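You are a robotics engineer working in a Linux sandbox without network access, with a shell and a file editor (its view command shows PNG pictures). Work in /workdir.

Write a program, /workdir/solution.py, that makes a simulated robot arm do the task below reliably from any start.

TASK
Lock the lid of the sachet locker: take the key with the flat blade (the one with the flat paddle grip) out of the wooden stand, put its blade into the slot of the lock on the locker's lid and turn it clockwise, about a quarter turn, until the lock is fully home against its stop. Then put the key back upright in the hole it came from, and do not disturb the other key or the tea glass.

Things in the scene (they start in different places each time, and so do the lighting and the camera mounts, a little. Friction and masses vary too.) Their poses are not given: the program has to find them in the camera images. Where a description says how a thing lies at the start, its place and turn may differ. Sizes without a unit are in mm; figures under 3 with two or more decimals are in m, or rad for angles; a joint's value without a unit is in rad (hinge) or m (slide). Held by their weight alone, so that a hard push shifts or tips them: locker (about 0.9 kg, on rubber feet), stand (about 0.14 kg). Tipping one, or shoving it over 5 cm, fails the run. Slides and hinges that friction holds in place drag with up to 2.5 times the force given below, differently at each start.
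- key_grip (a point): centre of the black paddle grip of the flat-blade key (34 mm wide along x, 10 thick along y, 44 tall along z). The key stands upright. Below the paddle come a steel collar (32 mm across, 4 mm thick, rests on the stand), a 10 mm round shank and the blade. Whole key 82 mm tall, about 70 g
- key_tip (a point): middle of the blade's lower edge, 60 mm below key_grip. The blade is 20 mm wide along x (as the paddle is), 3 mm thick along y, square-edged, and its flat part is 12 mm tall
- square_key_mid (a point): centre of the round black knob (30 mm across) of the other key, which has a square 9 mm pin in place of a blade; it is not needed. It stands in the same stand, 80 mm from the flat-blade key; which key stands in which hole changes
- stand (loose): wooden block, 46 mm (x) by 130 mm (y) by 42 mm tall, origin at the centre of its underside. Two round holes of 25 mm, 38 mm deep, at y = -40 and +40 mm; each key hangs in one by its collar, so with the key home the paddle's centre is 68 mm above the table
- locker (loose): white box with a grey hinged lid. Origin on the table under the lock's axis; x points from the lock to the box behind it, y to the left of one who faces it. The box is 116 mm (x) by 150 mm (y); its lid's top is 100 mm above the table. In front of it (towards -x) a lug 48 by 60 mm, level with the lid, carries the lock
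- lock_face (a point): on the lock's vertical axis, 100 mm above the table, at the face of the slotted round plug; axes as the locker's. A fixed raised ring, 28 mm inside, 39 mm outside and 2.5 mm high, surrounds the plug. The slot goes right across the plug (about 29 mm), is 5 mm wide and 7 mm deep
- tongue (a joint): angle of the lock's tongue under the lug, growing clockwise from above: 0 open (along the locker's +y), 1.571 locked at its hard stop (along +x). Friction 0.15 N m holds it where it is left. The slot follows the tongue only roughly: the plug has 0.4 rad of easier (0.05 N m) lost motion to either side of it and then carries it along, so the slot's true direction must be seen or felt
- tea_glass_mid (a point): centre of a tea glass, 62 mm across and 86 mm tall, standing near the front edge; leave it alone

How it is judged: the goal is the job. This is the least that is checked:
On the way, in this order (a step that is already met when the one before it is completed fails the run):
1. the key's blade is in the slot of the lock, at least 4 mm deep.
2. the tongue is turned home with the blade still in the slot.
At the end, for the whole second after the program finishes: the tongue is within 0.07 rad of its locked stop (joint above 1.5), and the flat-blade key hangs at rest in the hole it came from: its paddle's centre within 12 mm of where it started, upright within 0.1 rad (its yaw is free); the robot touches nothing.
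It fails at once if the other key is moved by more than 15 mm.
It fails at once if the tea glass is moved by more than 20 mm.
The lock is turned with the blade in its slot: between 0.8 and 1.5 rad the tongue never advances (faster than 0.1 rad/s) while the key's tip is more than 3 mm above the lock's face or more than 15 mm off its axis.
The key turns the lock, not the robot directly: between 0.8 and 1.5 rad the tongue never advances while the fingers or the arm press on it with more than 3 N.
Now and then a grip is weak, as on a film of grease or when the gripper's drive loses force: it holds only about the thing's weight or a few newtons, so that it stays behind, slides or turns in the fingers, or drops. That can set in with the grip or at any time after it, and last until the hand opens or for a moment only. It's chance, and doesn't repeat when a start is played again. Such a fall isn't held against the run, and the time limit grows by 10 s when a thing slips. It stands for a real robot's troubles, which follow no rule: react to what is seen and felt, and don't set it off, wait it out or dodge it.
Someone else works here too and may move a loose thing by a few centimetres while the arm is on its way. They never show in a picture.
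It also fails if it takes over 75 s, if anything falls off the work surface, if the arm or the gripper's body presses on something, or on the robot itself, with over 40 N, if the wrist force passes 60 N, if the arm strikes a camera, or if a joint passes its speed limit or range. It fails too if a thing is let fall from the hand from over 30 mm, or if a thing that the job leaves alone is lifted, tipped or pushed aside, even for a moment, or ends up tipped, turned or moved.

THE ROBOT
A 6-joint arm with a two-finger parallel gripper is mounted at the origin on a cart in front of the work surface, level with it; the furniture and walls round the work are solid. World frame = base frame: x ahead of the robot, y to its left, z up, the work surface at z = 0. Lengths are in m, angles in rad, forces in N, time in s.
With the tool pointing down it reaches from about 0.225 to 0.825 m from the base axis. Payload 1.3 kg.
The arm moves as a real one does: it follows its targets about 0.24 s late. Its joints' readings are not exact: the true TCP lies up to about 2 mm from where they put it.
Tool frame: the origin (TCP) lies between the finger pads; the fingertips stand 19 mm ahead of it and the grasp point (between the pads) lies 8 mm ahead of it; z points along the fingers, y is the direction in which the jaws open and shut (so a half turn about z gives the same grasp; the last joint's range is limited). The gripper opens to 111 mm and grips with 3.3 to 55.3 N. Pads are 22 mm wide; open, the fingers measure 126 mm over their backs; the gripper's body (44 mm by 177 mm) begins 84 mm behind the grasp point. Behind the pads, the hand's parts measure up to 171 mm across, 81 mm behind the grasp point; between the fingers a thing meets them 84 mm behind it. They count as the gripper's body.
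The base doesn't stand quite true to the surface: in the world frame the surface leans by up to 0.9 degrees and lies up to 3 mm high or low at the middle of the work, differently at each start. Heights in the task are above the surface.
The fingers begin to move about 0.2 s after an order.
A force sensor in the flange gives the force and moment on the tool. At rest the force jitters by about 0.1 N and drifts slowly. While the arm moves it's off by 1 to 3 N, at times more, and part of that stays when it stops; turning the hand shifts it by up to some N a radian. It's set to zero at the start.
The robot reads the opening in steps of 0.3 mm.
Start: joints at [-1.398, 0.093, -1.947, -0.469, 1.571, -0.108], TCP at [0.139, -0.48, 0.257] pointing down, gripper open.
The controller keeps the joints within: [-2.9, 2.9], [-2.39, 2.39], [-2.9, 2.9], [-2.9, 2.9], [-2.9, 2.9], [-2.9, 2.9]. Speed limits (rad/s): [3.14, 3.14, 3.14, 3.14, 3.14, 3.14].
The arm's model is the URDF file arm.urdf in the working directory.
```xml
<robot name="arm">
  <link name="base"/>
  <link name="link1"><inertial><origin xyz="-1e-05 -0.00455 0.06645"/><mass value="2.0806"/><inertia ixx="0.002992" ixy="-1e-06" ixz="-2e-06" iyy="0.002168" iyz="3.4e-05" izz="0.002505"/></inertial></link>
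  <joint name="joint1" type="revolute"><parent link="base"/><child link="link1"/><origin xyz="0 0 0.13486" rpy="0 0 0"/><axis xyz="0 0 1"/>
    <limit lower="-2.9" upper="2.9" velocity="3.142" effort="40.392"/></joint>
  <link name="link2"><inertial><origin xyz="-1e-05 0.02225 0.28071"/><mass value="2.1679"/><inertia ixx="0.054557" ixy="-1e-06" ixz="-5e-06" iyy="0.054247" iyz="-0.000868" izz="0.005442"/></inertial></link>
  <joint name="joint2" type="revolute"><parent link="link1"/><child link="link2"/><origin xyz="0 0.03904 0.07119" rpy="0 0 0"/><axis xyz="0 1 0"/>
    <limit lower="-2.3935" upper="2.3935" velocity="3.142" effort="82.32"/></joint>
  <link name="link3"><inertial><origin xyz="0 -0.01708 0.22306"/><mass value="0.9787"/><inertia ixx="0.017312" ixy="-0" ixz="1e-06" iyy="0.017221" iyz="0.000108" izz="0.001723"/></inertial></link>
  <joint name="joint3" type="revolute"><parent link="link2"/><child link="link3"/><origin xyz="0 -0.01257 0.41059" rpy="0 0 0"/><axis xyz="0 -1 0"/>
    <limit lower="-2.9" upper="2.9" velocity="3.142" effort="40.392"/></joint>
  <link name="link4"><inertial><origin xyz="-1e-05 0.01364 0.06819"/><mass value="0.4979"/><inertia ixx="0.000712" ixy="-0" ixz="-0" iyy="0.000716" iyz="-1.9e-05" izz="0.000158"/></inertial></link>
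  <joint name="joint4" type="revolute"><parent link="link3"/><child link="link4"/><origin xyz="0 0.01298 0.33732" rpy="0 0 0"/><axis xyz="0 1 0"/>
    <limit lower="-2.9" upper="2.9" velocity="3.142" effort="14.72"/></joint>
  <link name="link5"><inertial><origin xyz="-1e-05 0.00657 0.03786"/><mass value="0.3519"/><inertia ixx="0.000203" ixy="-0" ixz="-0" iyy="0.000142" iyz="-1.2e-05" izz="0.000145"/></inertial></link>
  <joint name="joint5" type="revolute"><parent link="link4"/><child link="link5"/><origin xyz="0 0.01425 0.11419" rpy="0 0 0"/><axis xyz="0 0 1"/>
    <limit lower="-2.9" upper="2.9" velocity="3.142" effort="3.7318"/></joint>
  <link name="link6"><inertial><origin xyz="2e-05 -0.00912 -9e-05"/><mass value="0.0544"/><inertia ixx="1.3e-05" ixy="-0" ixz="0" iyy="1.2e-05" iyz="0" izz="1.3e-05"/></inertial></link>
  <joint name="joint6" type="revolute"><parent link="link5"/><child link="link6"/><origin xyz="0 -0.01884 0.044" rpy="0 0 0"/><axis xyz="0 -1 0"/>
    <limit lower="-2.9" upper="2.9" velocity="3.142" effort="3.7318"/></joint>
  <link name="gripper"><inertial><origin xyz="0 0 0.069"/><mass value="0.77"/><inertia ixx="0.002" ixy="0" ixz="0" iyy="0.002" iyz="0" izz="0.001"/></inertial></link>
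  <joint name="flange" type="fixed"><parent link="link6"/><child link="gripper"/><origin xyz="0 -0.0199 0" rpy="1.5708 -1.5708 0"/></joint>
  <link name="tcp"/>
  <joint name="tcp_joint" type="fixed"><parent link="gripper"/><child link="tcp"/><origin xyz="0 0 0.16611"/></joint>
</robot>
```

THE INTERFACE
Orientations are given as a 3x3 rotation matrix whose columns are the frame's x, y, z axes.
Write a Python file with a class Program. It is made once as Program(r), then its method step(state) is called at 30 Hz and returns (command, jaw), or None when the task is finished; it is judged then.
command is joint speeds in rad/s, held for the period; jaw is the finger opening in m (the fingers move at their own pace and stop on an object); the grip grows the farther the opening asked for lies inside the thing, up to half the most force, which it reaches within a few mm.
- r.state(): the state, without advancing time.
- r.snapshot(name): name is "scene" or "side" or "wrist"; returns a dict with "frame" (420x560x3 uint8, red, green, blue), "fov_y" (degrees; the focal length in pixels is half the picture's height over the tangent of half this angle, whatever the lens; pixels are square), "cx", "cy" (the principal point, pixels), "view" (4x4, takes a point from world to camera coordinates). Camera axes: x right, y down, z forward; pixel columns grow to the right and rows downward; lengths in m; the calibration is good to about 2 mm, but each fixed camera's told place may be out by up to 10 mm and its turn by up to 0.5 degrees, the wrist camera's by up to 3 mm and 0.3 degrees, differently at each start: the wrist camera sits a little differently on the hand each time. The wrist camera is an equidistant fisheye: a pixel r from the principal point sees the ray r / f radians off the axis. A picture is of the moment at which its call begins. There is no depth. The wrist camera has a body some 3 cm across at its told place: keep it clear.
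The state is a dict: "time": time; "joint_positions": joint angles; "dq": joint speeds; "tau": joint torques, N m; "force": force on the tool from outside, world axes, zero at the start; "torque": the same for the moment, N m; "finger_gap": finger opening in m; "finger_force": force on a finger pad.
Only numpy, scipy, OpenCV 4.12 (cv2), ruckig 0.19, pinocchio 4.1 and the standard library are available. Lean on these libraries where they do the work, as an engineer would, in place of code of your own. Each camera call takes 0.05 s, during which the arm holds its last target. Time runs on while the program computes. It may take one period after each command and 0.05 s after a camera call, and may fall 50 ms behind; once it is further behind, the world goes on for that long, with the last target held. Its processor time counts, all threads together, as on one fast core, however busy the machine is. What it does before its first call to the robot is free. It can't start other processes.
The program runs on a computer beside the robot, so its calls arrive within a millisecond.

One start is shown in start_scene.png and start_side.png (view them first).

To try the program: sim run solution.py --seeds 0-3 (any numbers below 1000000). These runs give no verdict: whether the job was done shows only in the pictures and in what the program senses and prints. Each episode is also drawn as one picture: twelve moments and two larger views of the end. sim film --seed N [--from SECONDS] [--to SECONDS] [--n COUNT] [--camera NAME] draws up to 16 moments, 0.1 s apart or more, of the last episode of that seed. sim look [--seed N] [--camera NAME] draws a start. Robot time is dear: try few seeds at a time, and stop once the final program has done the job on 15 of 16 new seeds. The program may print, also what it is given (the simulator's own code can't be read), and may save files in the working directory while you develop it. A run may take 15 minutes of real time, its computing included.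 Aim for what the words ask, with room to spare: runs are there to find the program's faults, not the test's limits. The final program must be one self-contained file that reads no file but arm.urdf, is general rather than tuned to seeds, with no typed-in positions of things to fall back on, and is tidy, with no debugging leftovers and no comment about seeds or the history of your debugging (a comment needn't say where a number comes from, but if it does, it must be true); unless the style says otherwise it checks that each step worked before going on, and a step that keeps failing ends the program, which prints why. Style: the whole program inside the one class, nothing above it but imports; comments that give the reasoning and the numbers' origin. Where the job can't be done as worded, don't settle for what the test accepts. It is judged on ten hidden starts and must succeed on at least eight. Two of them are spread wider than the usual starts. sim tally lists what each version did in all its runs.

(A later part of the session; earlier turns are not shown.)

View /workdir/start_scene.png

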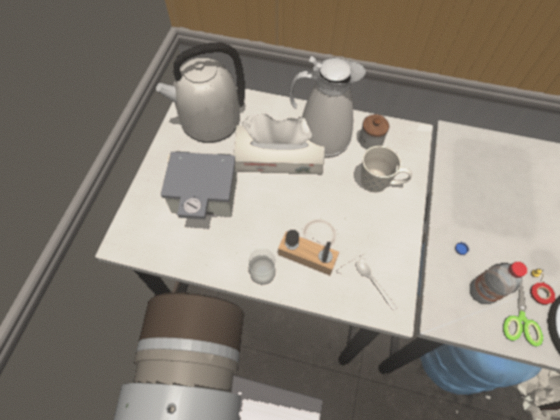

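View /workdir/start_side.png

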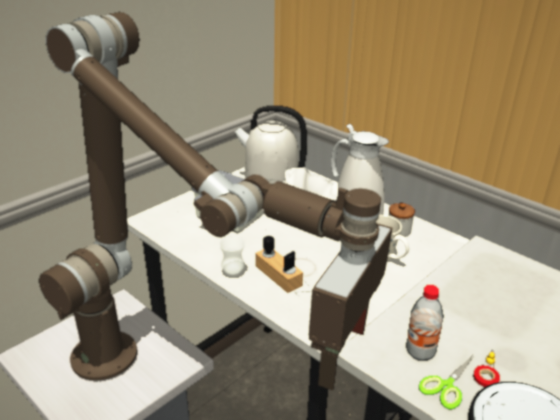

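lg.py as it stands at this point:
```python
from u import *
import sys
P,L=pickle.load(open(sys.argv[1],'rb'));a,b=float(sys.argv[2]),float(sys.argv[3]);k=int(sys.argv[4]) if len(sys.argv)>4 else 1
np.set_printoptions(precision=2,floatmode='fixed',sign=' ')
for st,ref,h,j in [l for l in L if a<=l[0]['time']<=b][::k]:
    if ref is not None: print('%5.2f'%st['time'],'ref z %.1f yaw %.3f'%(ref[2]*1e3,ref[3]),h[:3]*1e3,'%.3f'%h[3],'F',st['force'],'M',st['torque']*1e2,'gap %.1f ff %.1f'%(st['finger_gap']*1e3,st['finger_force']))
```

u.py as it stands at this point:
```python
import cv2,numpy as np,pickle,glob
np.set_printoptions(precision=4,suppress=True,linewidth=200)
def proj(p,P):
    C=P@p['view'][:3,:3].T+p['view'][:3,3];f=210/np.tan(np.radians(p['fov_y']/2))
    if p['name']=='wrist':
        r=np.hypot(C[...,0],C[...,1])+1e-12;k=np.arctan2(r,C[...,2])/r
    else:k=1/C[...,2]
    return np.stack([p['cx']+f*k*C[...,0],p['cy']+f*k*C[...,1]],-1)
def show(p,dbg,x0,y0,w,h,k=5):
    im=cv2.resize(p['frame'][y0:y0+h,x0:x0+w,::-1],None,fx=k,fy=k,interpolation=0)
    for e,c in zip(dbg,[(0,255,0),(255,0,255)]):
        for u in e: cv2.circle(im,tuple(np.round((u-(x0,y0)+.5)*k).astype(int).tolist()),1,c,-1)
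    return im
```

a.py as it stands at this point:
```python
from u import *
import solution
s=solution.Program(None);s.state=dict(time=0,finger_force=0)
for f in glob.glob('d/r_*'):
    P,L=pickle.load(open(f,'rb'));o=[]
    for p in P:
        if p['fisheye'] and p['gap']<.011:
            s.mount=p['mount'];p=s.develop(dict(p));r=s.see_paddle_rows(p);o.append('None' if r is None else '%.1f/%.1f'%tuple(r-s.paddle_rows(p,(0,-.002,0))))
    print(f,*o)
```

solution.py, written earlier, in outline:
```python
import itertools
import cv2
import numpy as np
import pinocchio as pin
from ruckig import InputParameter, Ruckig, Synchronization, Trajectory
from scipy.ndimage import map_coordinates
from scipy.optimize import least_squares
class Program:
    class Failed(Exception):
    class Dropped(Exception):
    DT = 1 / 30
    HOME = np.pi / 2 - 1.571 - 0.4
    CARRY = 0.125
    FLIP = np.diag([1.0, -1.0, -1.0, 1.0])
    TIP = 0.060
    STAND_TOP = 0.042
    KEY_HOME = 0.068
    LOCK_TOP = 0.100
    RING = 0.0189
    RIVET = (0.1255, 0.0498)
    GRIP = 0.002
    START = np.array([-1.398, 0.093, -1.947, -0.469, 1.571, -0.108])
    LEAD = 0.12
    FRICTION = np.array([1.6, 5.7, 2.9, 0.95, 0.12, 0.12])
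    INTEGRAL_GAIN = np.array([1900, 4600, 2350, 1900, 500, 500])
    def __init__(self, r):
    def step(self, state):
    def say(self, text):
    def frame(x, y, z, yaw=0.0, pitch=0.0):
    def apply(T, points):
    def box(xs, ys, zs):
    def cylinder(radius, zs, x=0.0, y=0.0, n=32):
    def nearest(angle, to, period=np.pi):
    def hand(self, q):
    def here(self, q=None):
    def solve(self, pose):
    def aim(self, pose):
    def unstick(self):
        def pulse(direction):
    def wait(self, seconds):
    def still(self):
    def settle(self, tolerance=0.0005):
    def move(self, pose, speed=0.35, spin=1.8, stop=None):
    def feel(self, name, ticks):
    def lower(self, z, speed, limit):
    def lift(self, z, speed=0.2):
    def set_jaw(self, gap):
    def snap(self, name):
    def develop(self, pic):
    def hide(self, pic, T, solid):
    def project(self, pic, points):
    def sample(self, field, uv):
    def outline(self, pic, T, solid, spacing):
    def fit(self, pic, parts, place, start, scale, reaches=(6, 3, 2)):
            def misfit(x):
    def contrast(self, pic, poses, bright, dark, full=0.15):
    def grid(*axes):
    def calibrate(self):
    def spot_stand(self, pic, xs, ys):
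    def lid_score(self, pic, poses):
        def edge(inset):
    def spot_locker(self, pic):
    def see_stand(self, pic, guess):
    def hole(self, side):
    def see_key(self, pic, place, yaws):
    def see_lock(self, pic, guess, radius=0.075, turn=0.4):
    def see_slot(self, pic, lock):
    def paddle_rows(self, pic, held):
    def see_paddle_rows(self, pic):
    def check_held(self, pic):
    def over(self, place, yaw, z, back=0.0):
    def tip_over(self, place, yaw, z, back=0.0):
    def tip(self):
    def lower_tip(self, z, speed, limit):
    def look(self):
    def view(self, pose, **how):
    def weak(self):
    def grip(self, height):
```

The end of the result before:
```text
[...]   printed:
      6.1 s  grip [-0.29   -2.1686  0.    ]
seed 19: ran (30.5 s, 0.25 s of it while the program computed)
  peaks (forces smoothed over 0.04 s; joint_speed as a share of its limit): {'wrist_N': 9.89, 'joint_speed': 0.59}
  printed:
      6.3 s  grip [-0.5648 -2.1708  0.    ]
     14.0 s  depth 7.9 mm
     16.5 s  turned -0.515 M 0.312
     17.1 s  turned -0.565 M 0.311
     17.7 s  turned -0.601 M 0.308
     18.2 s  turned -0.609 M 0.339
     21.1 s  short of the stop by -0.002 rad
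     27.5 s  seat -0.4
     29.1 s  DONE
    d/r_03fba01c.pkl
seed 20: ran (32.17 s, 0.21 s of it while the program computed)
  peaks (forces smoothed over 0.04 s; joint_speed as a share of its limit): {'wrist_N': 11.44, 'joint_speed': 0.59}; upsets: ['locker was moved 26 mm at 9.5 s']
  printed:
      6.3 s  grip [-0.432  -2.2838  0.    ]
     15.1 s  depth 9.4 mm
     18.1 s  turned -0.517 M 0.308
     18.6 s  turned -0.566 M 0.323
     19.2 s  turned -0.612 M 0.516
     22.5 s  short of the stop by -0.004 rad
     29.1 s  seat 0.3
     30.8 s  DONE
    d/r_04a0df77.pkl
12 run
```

```bash
cd /workdir; awk '/^seed 18:/,/^seed 19:/' o.txt; awk '/^seed 10:/,/^seed 11:/' o.txt | grep -e lock -e slot;  awk '/^seed 12:/,/^seed 13:/' o.txt | grep -e 'lock'; python3 lg.py d/r_03bde41e.pkl 13.9 20 4; ls -t pics | head -3; grep 'seed 18 drawn' o.txt
```

```bash
cd /workdir; sim film --seed 18 --from 8.5 --to 10.9 --n 8 --camera wrist
```

```text
seed 18: stopped at 10.95 s: the arm or the gripper's body pressed on something with over 40 N (gripper body/arm wrist3 on wall_x0_c0) (10.95 s, 0.41 s of it while the program computed)
  peaks (forces smoothed over 0.04 s; joint_speed as a share of its limit): {'wrist_N': 42.54, 'joint_speed': 0.55}; upsets: ['locker was moved 35 mm at 9.1 s']
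  printed:
      0.0 s  mount [-0.8994 -0.8315  1.8962] [0.9722 1.    ]
      2.4 s  stand [ 0.5554 -0.077   0.0039  0.3693] [0.9083]
      2.4 s  key [ 0.5405 -0.0398  0.478 ] [array([1.]), array([0.15]), array([1.])] off [-0.4355 -0.084 ]
      2.4 s  key [ 0.5636 -0.1186 -0.1401] [array([0.4304]), array([0.4304]), array([0.4125])] off [-6.2081 -4.2968]
      3.6 s  stand [ 0.5554 -0.0773  0.0041  0.3687] [0.8878]
      3.6 s  key [ 0.5402 -0.0403  0.4895] [array([1.])] off [-0.784  -0.2515]
      5.5 s  key [ 0.5405 -0.0403  0.494 ] [array([0.9875])] off [ 0.2594 -0.045 ]
      6.1 s  grip [-0.29   -2.1686  0.    ]
      6.9 s  held [ 0.097  -1.7606] ff 27.6 gap 9.8
      9.8 s  held [-0.0389 -1.4765] ff 27.6 gap 9.8
      9.8 s  lock [ 0.4373  0.2948  0.1039 -0.2158] [1.   0.25 0.25] 1.00 0.99
seed 19: ran (30.5 s, 0.25 s of it while the program computed)
      9.7 s  lock [ 0.4296  0.1607  0.1046 -0.1766] [1. 1. 1.] 0.95 1.47
      9.7 s  slot [ 1.3 -0. ] [0.8438] rel -0.094
     11.2 s  lock [ 0.4303  0.1598  0.1047 -0.1772] [0.9667 0.3333 0.4167] 0.95 0.95
     13.1 s  lock [ 0.4298  0.1611  0.1049 -0.1775] [1. 1. 1.] 1.00 1.25
     13.1 s  slot [1.3077 0.0001] [0.5781] rel -0.086
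     15.0 s  lock [ 0.4303  0.1598  0.1047 -0.1763] [1. 1. 1.] 0.94 0.96
     15.0 s  slot [ 1.3043 -0.    ] [0.9375] rel -0.090
     16.2 s  lock [ 0.4301  0.1598  0.1044 -0.1774] [0.8947 1.     1.    ] 0.57 1.18
     20.6 s  lock [ 0.4303  0.1612  0.105  -0.1783] [0.9333 1.     1.    ] 0.40 1.25
     21.2 s  lock [ 0.4303  0.1613  0.105  -0.18  ] [1.     0.8333 1.    ] 0.38 1.24
     21.8 s  lock [ 0.4303  0.1613  0.105  -0.1794] [1. 1. 1.] 0.43 1.25
     22.3 s  lock [ 0.4303  0.1639  0.1051 -0.2364] [0.9286 1.     0.9167] 0.43 1.22
     25.3 s  lock [ 0.4295  0.1627  0.1048 -0.228 ] [0.9688 1.     0.9091] 1.00 1.50
     25.3 s  slot [2.5091 0.0001] [1.] rel -1.975
     10.6 s  lock [ 0.404   0.222   0.1016 -0.1651] [1.     1.     0.9167] 1.00 1.55
     11.9 s  lock [ 0.4047  0.2214  0.1019 -0.167 ] [1.     1.     0.8333] 1.00 1.27
     12.9 s  lock [ 0.4046  0.2216  0.1022 -0.1675] [1.     1.     0.9167] 0.65 1.08
     17.2 s  lock [ 0.4011  0.2296  0.1024 -0.3991] [1.     0.75   0.9167] 0.34 1.36
     18.1 s  lock [ 0.4012  0.2297  0.1024 -0.3988] [1.     0.8333 1.    ] 0.43 1.31
     18.7 s  lock [ 0.4012  0.2297  0.1026 -0.3985] [1.   0.75 1.  ] 0.48 1.33
     19.2 s  lock [ 0.4013  0.2297  0.1024 -0.398 ] [1.     0.8333 0.9167] 0.45 1.30
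     19.8 s  lock [ 0.4015  0.2309  0.1023 -0.4432] [1.   0.75 0.75] 0.49 1.32
     24.1 s  lock [ 0.3992  0.2244  0.1018 -0.4   ] [0.9062 0.8333 0.8571] 1.00 1.49
13.90 ref z 161.2 yaw 1.164 [ 404.53  221.56  163.45] 1.164 F [ 1.47 -0.20 -0.04] M [ 3.86  9.84 -4.77] gap 9.8 ff 27.6
14.03 ref z 159.2 yaw 1.164 [ 404.50  221.57  161.43] 1.164 F [ 1.75 -0.14 -0.48] M [ 2.99  8.33 -3.70] gap 9.8 ff 27.6
14.17 ref z 157.2 yaw 1.164 [ 404.48  221.57  159.42] 1.164 F [ 1.77  0.08 -0.55] M [ 3.15  8.20 -2.63] gap 9.8 ff 27.6
14.30 ref z 155.2 yaw 1.164 [ 404.47  221.57  157.41] 1.164 F [ 1.63 -0.09 -0.41] M [ 2.68  7.32 -5.27] gap 9.8 ff 27.6
14.43 ref z 153.2 yaw 1.164 [ 405.04  221.82  156.17] 1.164 F [ 1.96 -0.24  0.83] M [ 1.85 10.92 -3.65] gap 9.8 ff 27.6
14.57 ref z 156.0 yaw 1.164 [ 406.01  222.31  155.89] 1.165 F [-0.91 -1.13  7.86] M [-22.14  70.53  -2.43] gap 9.8 ff 27.6
14.75 ref z 156.0 yaw 1.160 [ 406.02  222.39  155.90] 1.165 F [-0.53 -0.91  7.25] M [-18.94  59.85  -2.44] gap 9.8 ff 27.6
14.88 ref z 156.0 yaw 1.113 [ 405.94  222.39  155.89] 1.159 F [ 0.25 -0.44  7.70] M [-6.79 34.16 -0.21] gap 9.8 ff 27.6
15.02 ref z 156.0 yaw 1.007 [ 405.70  222.72  155.86] 1.115 F [ 0.60 -1.44  7.22] M [-6.29 36.83 -1.43] gap 9.8 ff 27.6
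15.15 ref z 156.0 yaw 0.887 [ 405.38  223.36  155.83] 1.019 F [-0.54 -0.21  8.28] M [-8.59 36.85  3.43] gap 9.8 ff 27.6
15.28 ref z 156.0 yaw 0.767 [ 405.47  223.28  155.83] 0.902 F [ 1.40 -0.62  7.30] M [-1.14 22.35  2.17] gap 9.8 ff 27.6
15.42 ref z 156.0 yaw 0.647 [ 405.48  223.23  155.79] 0.782 F [ 1.52 -0.14  5.86] M [  0.61  12.52   2.22] gap 9.8 ff 27.6
15.55 ref z 156.0 yaw 0.527 [ 405.50  223.14  155.76] 0.661 F [ 1.24 -0.82  6.74] M [ 5.33  5.79  3.51] gap 9.8 ff 27.6
15.68 ref z 156.0 yaw 0.407 [ 405.55  223.04  155.74] 0.541 F [ 1.75 -1.01  6.39] M [ 7.48 -1.78  1.93] gap 9.8 ff 27.6
15.82 ref z 156.0 yaw 0.287 [ 405.59  222.97  155.73] 0.424 F [ 1.19 -0.89  5.80] M [10.32 -6.32 16.36] gap 9.8 ff 27.7
15.95 ref z 156.0 yaw 0.167 [ 405.34  223.19  155.70] 0.310 F [ 1.79 -1.38  5.73] M [  7.01 -24.63  31.60] gap 9.8 ff 27.7
16.08 ref z 156.0 yaw 0.047 [ 404.62  224.85  155.68] 0.192 F [ 2.95  0.49  4.80] M [ 27.53 -44.12  28.78] gap 9.8 ff 27.7
16.22 ref z 156.0 yaw -0.073 [ 403.49  227.14  155.73] 0.076 F [ 2.83  0.34  4.97] M [ 27.14 -46.99  27.06] gap 9.8 ff 27.7
16.35 ref z 156.0 yaw -0.193 [ 403.05  228.42  155.85] -0.044 F [ 2.66  0.76  4.77] M [ 38.30 -42.62  28.45] gap 9.8 ff 27.7
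16.48 ref z 156.0 yaw -0.313 [ 403.11  228.42  155.89] -0.164 F [ 2.48  0.79  4.23] M [ 35.66 -43.53  31.92] gap 9.8 ff 27.7
16.62 ref z 156.0 yaw -0.433 [ 403.14  228.28  155.88] -0.284 F [ 2.38  1.11  5.20] M [ 27.30 -41.63  31.37] gap 9.8 ff 27.7
16.75 ref z 156.0 yaw -0.553 [ 403.17  228.14  155.88] -0.404 F [ 1.29  0.14  5.40] M [ 19.07 -34.31  31.07] gap 9.8 ff 27.7
16.88 ref z 156.0 yaw -0.650 [ 403.20  227.99  155.88] -0.523 F [ 0.41 -0.37  6.19] M [ 14.17 -24.46  31.49] gap 9.8 ff 27.7
17.02 ref z 156.0 yaw -0.685 [ 403.20  227.86  155.87] -0.620 F [ 0.36 -0.26  6.65] M [  8.88 -12.51  30.82] gap 9.8 ff 27.7
17.15 ref z 156.0 yaw -0.687 [ 403.20  227.81  155.87] -0.663 F [-0.32 -0.77  6.37] M [ 6.71 -5.42 27.91] gap 9.8 ff 27.7
17.33 ref z 156.0 yaw -0.688 [ 403.20  227.80  155.87] -0.671 F [-0.26 -0.47  6.32] M [ 5.99 -4.94 28.35] gap 9.8 ff 27.7
17.47 ref z 156.0 yaw -0.720 [ 403.20  227.80  155.87] -0.673 F [-0.48 -0.52  6.76] M [ 4.63 -3.94 30.68] gap 9.8 ff 27.7
17.60 ref z 156.0 yaw -0.803 [ 403.20  227.77  155.87] -0.704 F [-0.21 -0.46  6.84] M [ 3.72 -0.97 31.19] gap 9.8 ff 27.7
17.73 ref z 156.0 yaw -0.886 [ 403.18  227.69  155.85] -0.778 F [-1.09 -1.18  6.71] M [-1.93  9.54 32.84] gap 9.8 ff 27.7
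17.87 ref z 156.0 yaw -0.918 [ 403.16  227.60  155.85] -0.857 F [-2.01 -0.81  8.22] M [-5.73 20.53 31.51] gap 9.8 ff 27.7
18.00 ref z 156.0 yaw -0.919 [ 403.16  227.56  155.84] -0.896 F [-1.33 -0.87  8.95] M [-8.28 28.44 31.26] gap 9.8 ff 27.7
18.18 ref z 156.0 yaw -0.921 [ 403.15  227.55  155.84] -0.903 F [-1.74 -0.64  8.37] M [-10.11  31.17  30.86] gap 9.8 ff 27.7
18.32 ref z 156.0 yaw -0.944 [ 403.15  227.54  155.84] -0.905 F [-1.54 -0.61  8.63] M [-9.80 29.66 31.04] gap 9.8 ff 27.7
18.45 ref z 156.0 yaw -0.968 [ 403.15  227.52  155.84] -0.926 F [-1.70 -0.77  8.42] M [-11.50  33.31  31.49] gap 9.8 ff 27.7
18.58 ref z 156.0 yaw -0.969 [ 403.14  227.50  155.83] -0.947 F [-2.17 -1.06  9.07] M [-12.12  37.25  29.98] gap 9.8 ff 27.7
18.77 ref z 156.0 yaw -0.971 [ 403.13  227.50  155.83] -0.953 F [-1.89 -0.91  8.80] M [-13.60  39.09  29.92] gap 9.8 ff 27.7
18.90 ref z 156.0 yaw -0.994 [ 403.13  227.49  155.83] -0.955 F [-2.01 -0.97  8.83] M [-13.38  38.89  30.61] gap 9.8 ff 27.7
19.03 ref z 156.0 yaw -1.018 [ 403.13  227.47  155.82] -0.976 F [-2.17 -1.12  9.01] M [-15.41  42.81  31.74] gap 9.8 ff 27.7
19.17 ref z 156.0 yaw -1.019 [ 403.13  227.45  155.83] -0.997 F [-2.33 -0.30  8.81] M [-18.64  44.40  35.21] gap 9.8 ff 27.7
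19.35 ref z 156.0 yaw -1.024 [ 403.13  227.45  155.82] -1.002 F [-2.07 -0.41  9.01] M [-17.72  42.15  36.86] gap 9.8 ff 27.7
19.48 ref z 156.0 yaw -1.053 [ 403.14  227.45  155.83] -1.006 F [-2.06 -0.29  8.89] M [-17.21  42.47  40.50] gap 9.8 ff 27.7
19.62 ref z 156.0 yaw -1.069 [ 403.21  228.29  155.91] -1.032 F [ 1.71  1.38  4.69] M [ 27.65 -55.15  35.16] gap 9.8 ff 27.7
19.75 ref z 156.0 yaw -1.069 [ 402.99  228.34  155.88] -1.051 F [ 2.31  2.09  5.70] M [ 57.99 -57.87  36.48] gap 9.8 ff 27.8
19.93 ref z 156.0 yaw -1.065 [ 402.98  228.34  155.88] -1.054 F [ 2.29  2.29  5.92] M [ 57.83 -59.56  37.61] gap 9.8 ff 27.8
film_31_20.png
film_31_19.png
film_31_18.png
seed 18 drawn, picture: /workdir/pics/film_31_18.png
```

```text
picture: /workdir/pics/part_0_18.png
```

View /workdir/pics/part_0_18.png

```bash
cd /workdir; cat > a.py <<'E'
from u import *
import solution
s=solution.Program(None);s.state=dict(time=0,finger_force=0)
ims=[]
for f,t in [('d/r_0421c007.pkl',11.2),('d/r_039aacfb.pkl',9.8),('d/r_0421c007.pkl',13.1),('d/r_04005395.pkl',17.8)]:
    P,L=pickle.load(open(f,'rb'));p=min([p for p in P if p['fisheye']],key=lambda p:abs(p['t']-t));s.mount=p['mount'];s.held=np.array([0,-.002,0]);p=s.develop(dict(p))
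    g={'d/r_0421c007.pkl':[0.4296,0.1607,0.1046,-0.1766],'d/r_039aacfb.pkl':[.347,.264,.1,0],'d/r_04005395.pkl':[.3515,.24,.099,.04]}[f]
    x=s.see_lock(p,np.array(g))
    ims.append(show(p,s.dbg,0,0,560,260,3))
cv2.imwrite('m.png',np.vstack(ims[:2]))
E
python3 a.py
```

View /workdir/m.png

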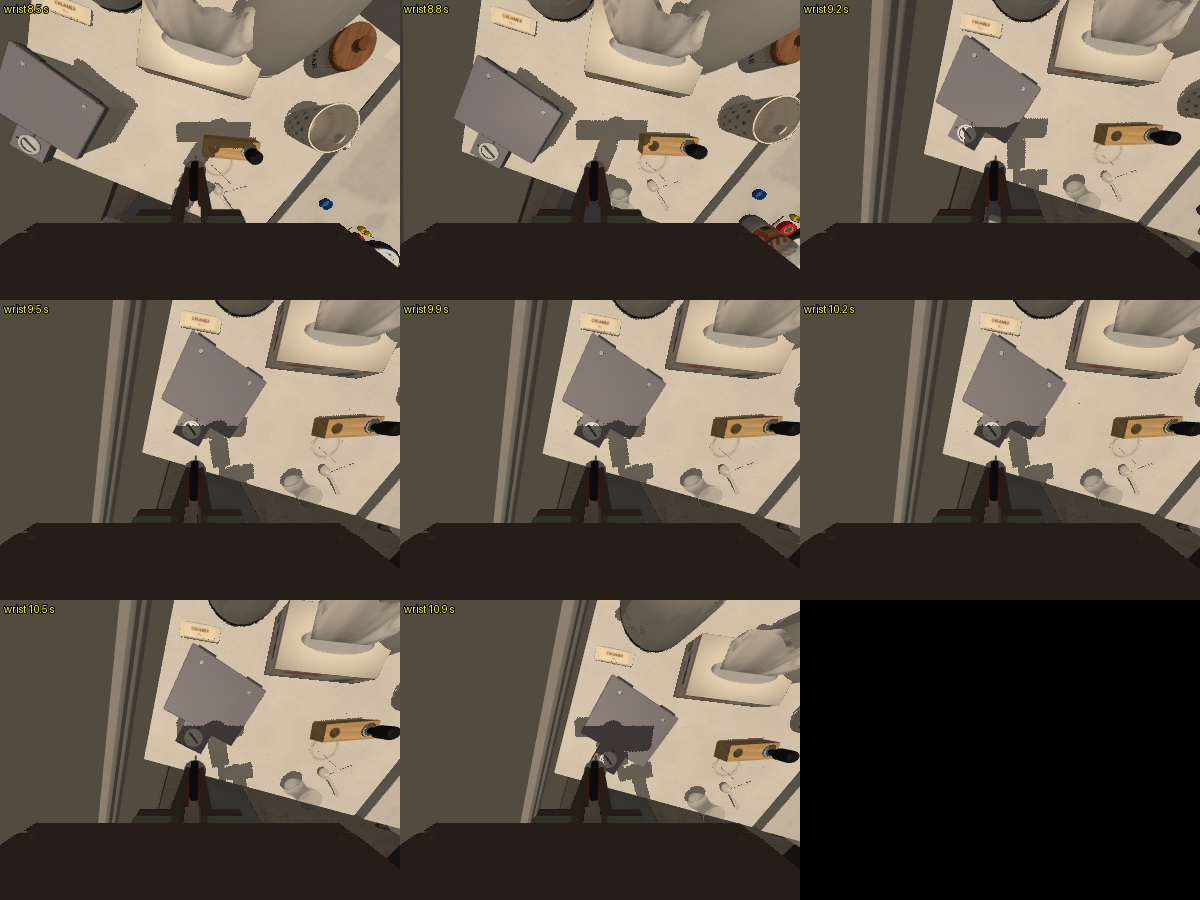

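```text
  0.0 s  lock [ 0.4303  0.1597  0.1045 -0.1765] [1. 1. 1.] 0.94 0.95
  0.0 s  lock [ 0.3476  0.2647  0.1059 -0.1381] [1.     0.9167 1.    ] 1.00 1.16
  0.0 s  lock [ 0.4298  0.1611  0.105  -0.1775] [1. 1. 1.] 0.95 1.24
  0.0 s  lock [0.3516 0.2407 0.0994 0.023 ] [1.     0.3333 1.    ] 0.50 1.04
```

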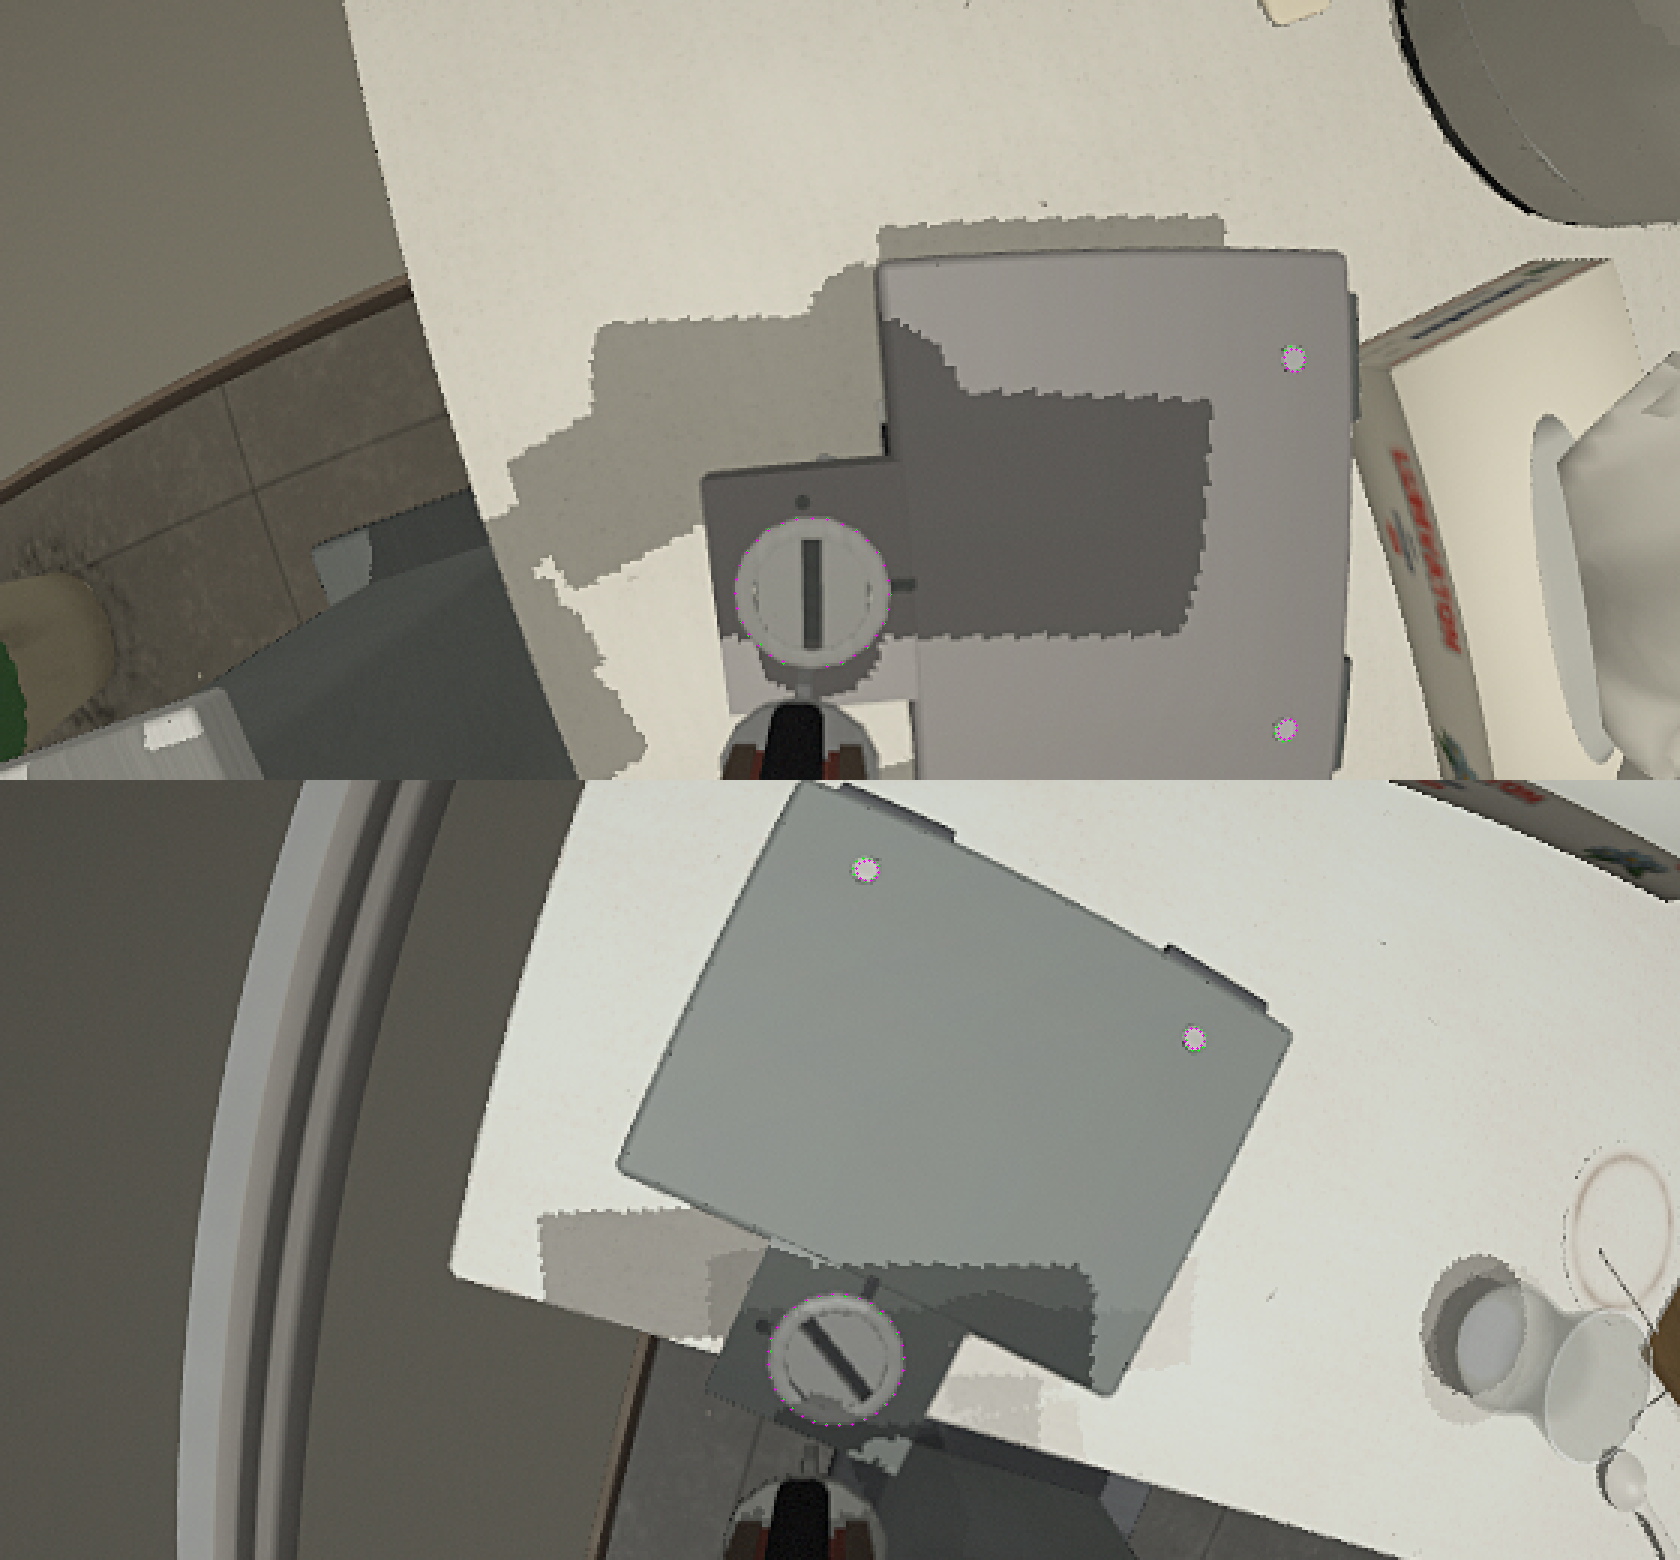

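```bash
cd /workdir; python3 lg.py d/r_040f4258.pkl 13.3 18.5 5; cat > a.py <<'E'
from u import *
import solution
s=solution.Program(None)
P,L=pickle.load(open('d/r_039aacfb.pkl','rb'));ims=[]
ps=[P[1],min([p for p in P if p['fisheye']],key=lambda p:abs(p['t']-9.8))]
for y in (.43,.45,.47,.49):
  row=[]
  for p in ps:
    p=s.develop(dict(p));xs,zs=np.arange(.3,.6,.001),np.arange(.25,-.15,-.001)
    uv=s.project(p,s.grid(xs,[y],zs)).reshape(len(xs),len(zs),2).transpose(1,0,2).astype('f4')
    row.append(cv2.remap(p['frame'][...,::-1].copy(),uv[...,0].copy(),uv[...,1].copy(),1)[:,50:250])
  ims.append(np.hstack(row+[row[0][:,:10]*0]))
cv2.imwrite('m.png',np.hstack(ims))
E
python3 a.py
```

View /workdir/m.png

```text
13.32 ref z 157.0 yaw 1.070 [ 415.43  167.51  159.23] 1.070 F [ 3.50 -2.03 -0.36] M [  1.00   0.72  13.43] gap 9.8 ff 27.6
13.48 ref z 158.6 yaw 1.070 [ 416.63  167.92  158.52] 1.070 F [ 0.59 -2.78  6.76] M [-16.78  69.47  12.42] gap 9.8 ff 27.6
13.70 ref z 158.6 yaw 1.065 [ 416.74  168.07  158.47] 1.070 F [-0.10 -2.83  8.59] M [-18.36  90.45  12.46] gap 9.8 ff 27.6
13.87 ref z 158.6 yaw 0.996 [ 416.69  168.16  158.46] 1.059 F [ 1.46 -2.16  8.34] M [-4.44 52.92 14.71] gap 9.8 ff 27.6
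14.03 ref z 158.6 yaw 0.853 [ 416.44  168.68  158.45] 0.977 F [ 1.11 -1.57  8.80] M [ 11.56  66.42  16.22] gap 9.8 ff 27.6
14.20 ref z 158.6 yaw 0.703 [ 416.43  168.76  158.45] 0.837 F [ 0.75 -0.99  7.68] M [ 14.46  54.37  18.02] gap 9.8 ff 27.6
14.37 ref z 158.6 yaw 0.553 [ 416.54  168.64  158.46] 0.691 F [ 2.42 -1.87  7.60] M [ 14.89  35.85  31.76] gap 9.8 ff 27.7
14.53 ref z 158.6 yaw 0.403 [ 416.69  168.44  158.48] 0.541 F [ 2.48 -2.06  5.93] M [ 13.04   9.99  32.37] gap 9.8 ff 27.7
14.70 ref z 158.6 yaw 0.253 [ 416.80  168.21  158.48] 0.390 F [ 2.44 -2.07  5.68] M [ 8.28 -5.42 29.92] gap 9.8 ff 27.7
14.87 ref z 158.6 yaw 0.103 [ 416.82  167.98  158.44] 0.240 F [ 1.65 -2.15  5.53] M [ 2.91 -6.91 28.72] gap 9.8 ff 27.7
15.03 ref z 158.6 yaw -0.047 [ 416.87  167.72  158.41] 0.090 F [ 1.90 -2.39  5.63] M [ 1.02 -4.60 26.42] gap 9.8 ff 27.7
15.20 ref z 158.6 yaw -0.197 [ 416.93  167.45  158.42] -0.060 F [ 0.57 -2.71  4.91] M [ 0.63 -1.49 25.83] gap 9.8 ff 27.7
15.37 ref z 158.6 yaw -0.347 [ 417.00  167.17  158.43] -0.210 F [ 1.16 -1.36  7.19] M [-0.80  8.52 25.56] gap 9.8 ff 27.7
15.53 ref z 158.6 yaw -0.497 [ 417.04  166.89  158.45] -0.360 F [-0.10 -2.00  6.86] M [-5.02 21.96 25.66] gap 9.8 ff 27.7
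15.70 ref z 158.6 yaw -0.615 [ 417.01  166.65  158.43] -0.507 F [-0.67 -2.37  8.39] M [-11.71  48.55  23.33] gap 9.8 ff 27.7
15.87 ref z 158.6 yaw -0.642 [ 416.96  166.49  158.41] -0.611 F [-2.62 -1.88  9.10] M [-17.16  70.50  20.45] gap 9.8 ff 27.7
16.03 ref z 158.6 yaw -0.642 [ 416.96  166.45  158.41] -0.636 F [-2.44 -1.95  9.49] M [-20.60  74.60  20.11] gap 9.8 ff 27.7
16.25 ref z 158.6 yaw -0.659 [ 416.96  166.45  158.41] -0.638 F [-2.78 -2.34  9.11] M [-19.46  74.51  19.13] gap 9.8 ff 27.7
16.42 ref z 158.6 yaw -0.691 [ 416.94  166.42  158.41] -0.660 F [-3.13 -2.00  9.33] M [-20.82  80.81  20.77] gap 9.8 ff 27.7
16.58 ref z 158.6 yaw -0.692 [ 416.93  166.38  158.40] -0.684 F [-2.85 -2.22 10.11] M [-21.86  85.34  20.37] gap 9.8 ff 27.7
16.80 ref z 158.6 yaw -0.702 [ 416.93  166.38  158.40] -0.687 F [-2.58 -1.80  9.86] M [-22.18  85.56  18.53] gap 9.8 ff 27.7
16.97 ref z 158.6 yaw -0.738 [ 416.94  166.38  158.40] -0.702 F [-2.22 -2.28  9.77] M [-20.52  79.10  28.04] gap 9.8 ff 27.7
17.13 ref z 158.6 yaw -0.742 [ 416.95  166.37  158.40] -0.728 F [-2.64 -1.83  9.15] M [-21.16  76.17  36.92] gap 9.8 ff 27.7
17.35 ref z 158.6 yaw -0.738 [ 416.95  166.37  158.40] -0.733 F [-2.38 -1.51  9.37] M [-19.70  75.32  39.04] gap 9.8 ff 27.7
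17.52 ref z 158.6 yaw -0.677 [ 416.95  166.37  158.40] -0.723 F [-2.80 -1.96  9.46] M [-19.65  78.59  29.82] gap 9.8 ff 27.7
17.68 ref z 158.6 yaw -0.592 [ 417.01  166.32  158.41] -0.663 F [-2.00 -1.67  8.91] M [-16.91  66.48   5.32] gap 9.8 ff 27.7
17.85 ref z 158.6 yaw -0.572 [ 417.32  166.17  158.46] -0.593 F [-0.66 -1.39  6.59] M [ 1.80  0.10  2.45] gap 9.8 ff 27.6
18.02 ref z 158.6 yaw -0.572 [ 417.32  166.19  158.47] -0.575 F [ 0.49 -1.01  6.33] M [ 2.54 -0.70  2.70] gap 9.8 ff 27.6
18.18 ref z 158.6 yaw -0.572 [ 417.19  166.15  158.53] -0.573 F [ 1.09 -1.06  4.65] M [  5.39 -18.64   2.54] gap 9.8 ff 27.6
18.35 ref z 158.6 yaw -0.572 [ 416.59  166.24  158.17] -0.573 F [ 1.12 -0.44  5.37] M [  5.36 -17.07   2.03] gap 9.8 ff 27.6
```

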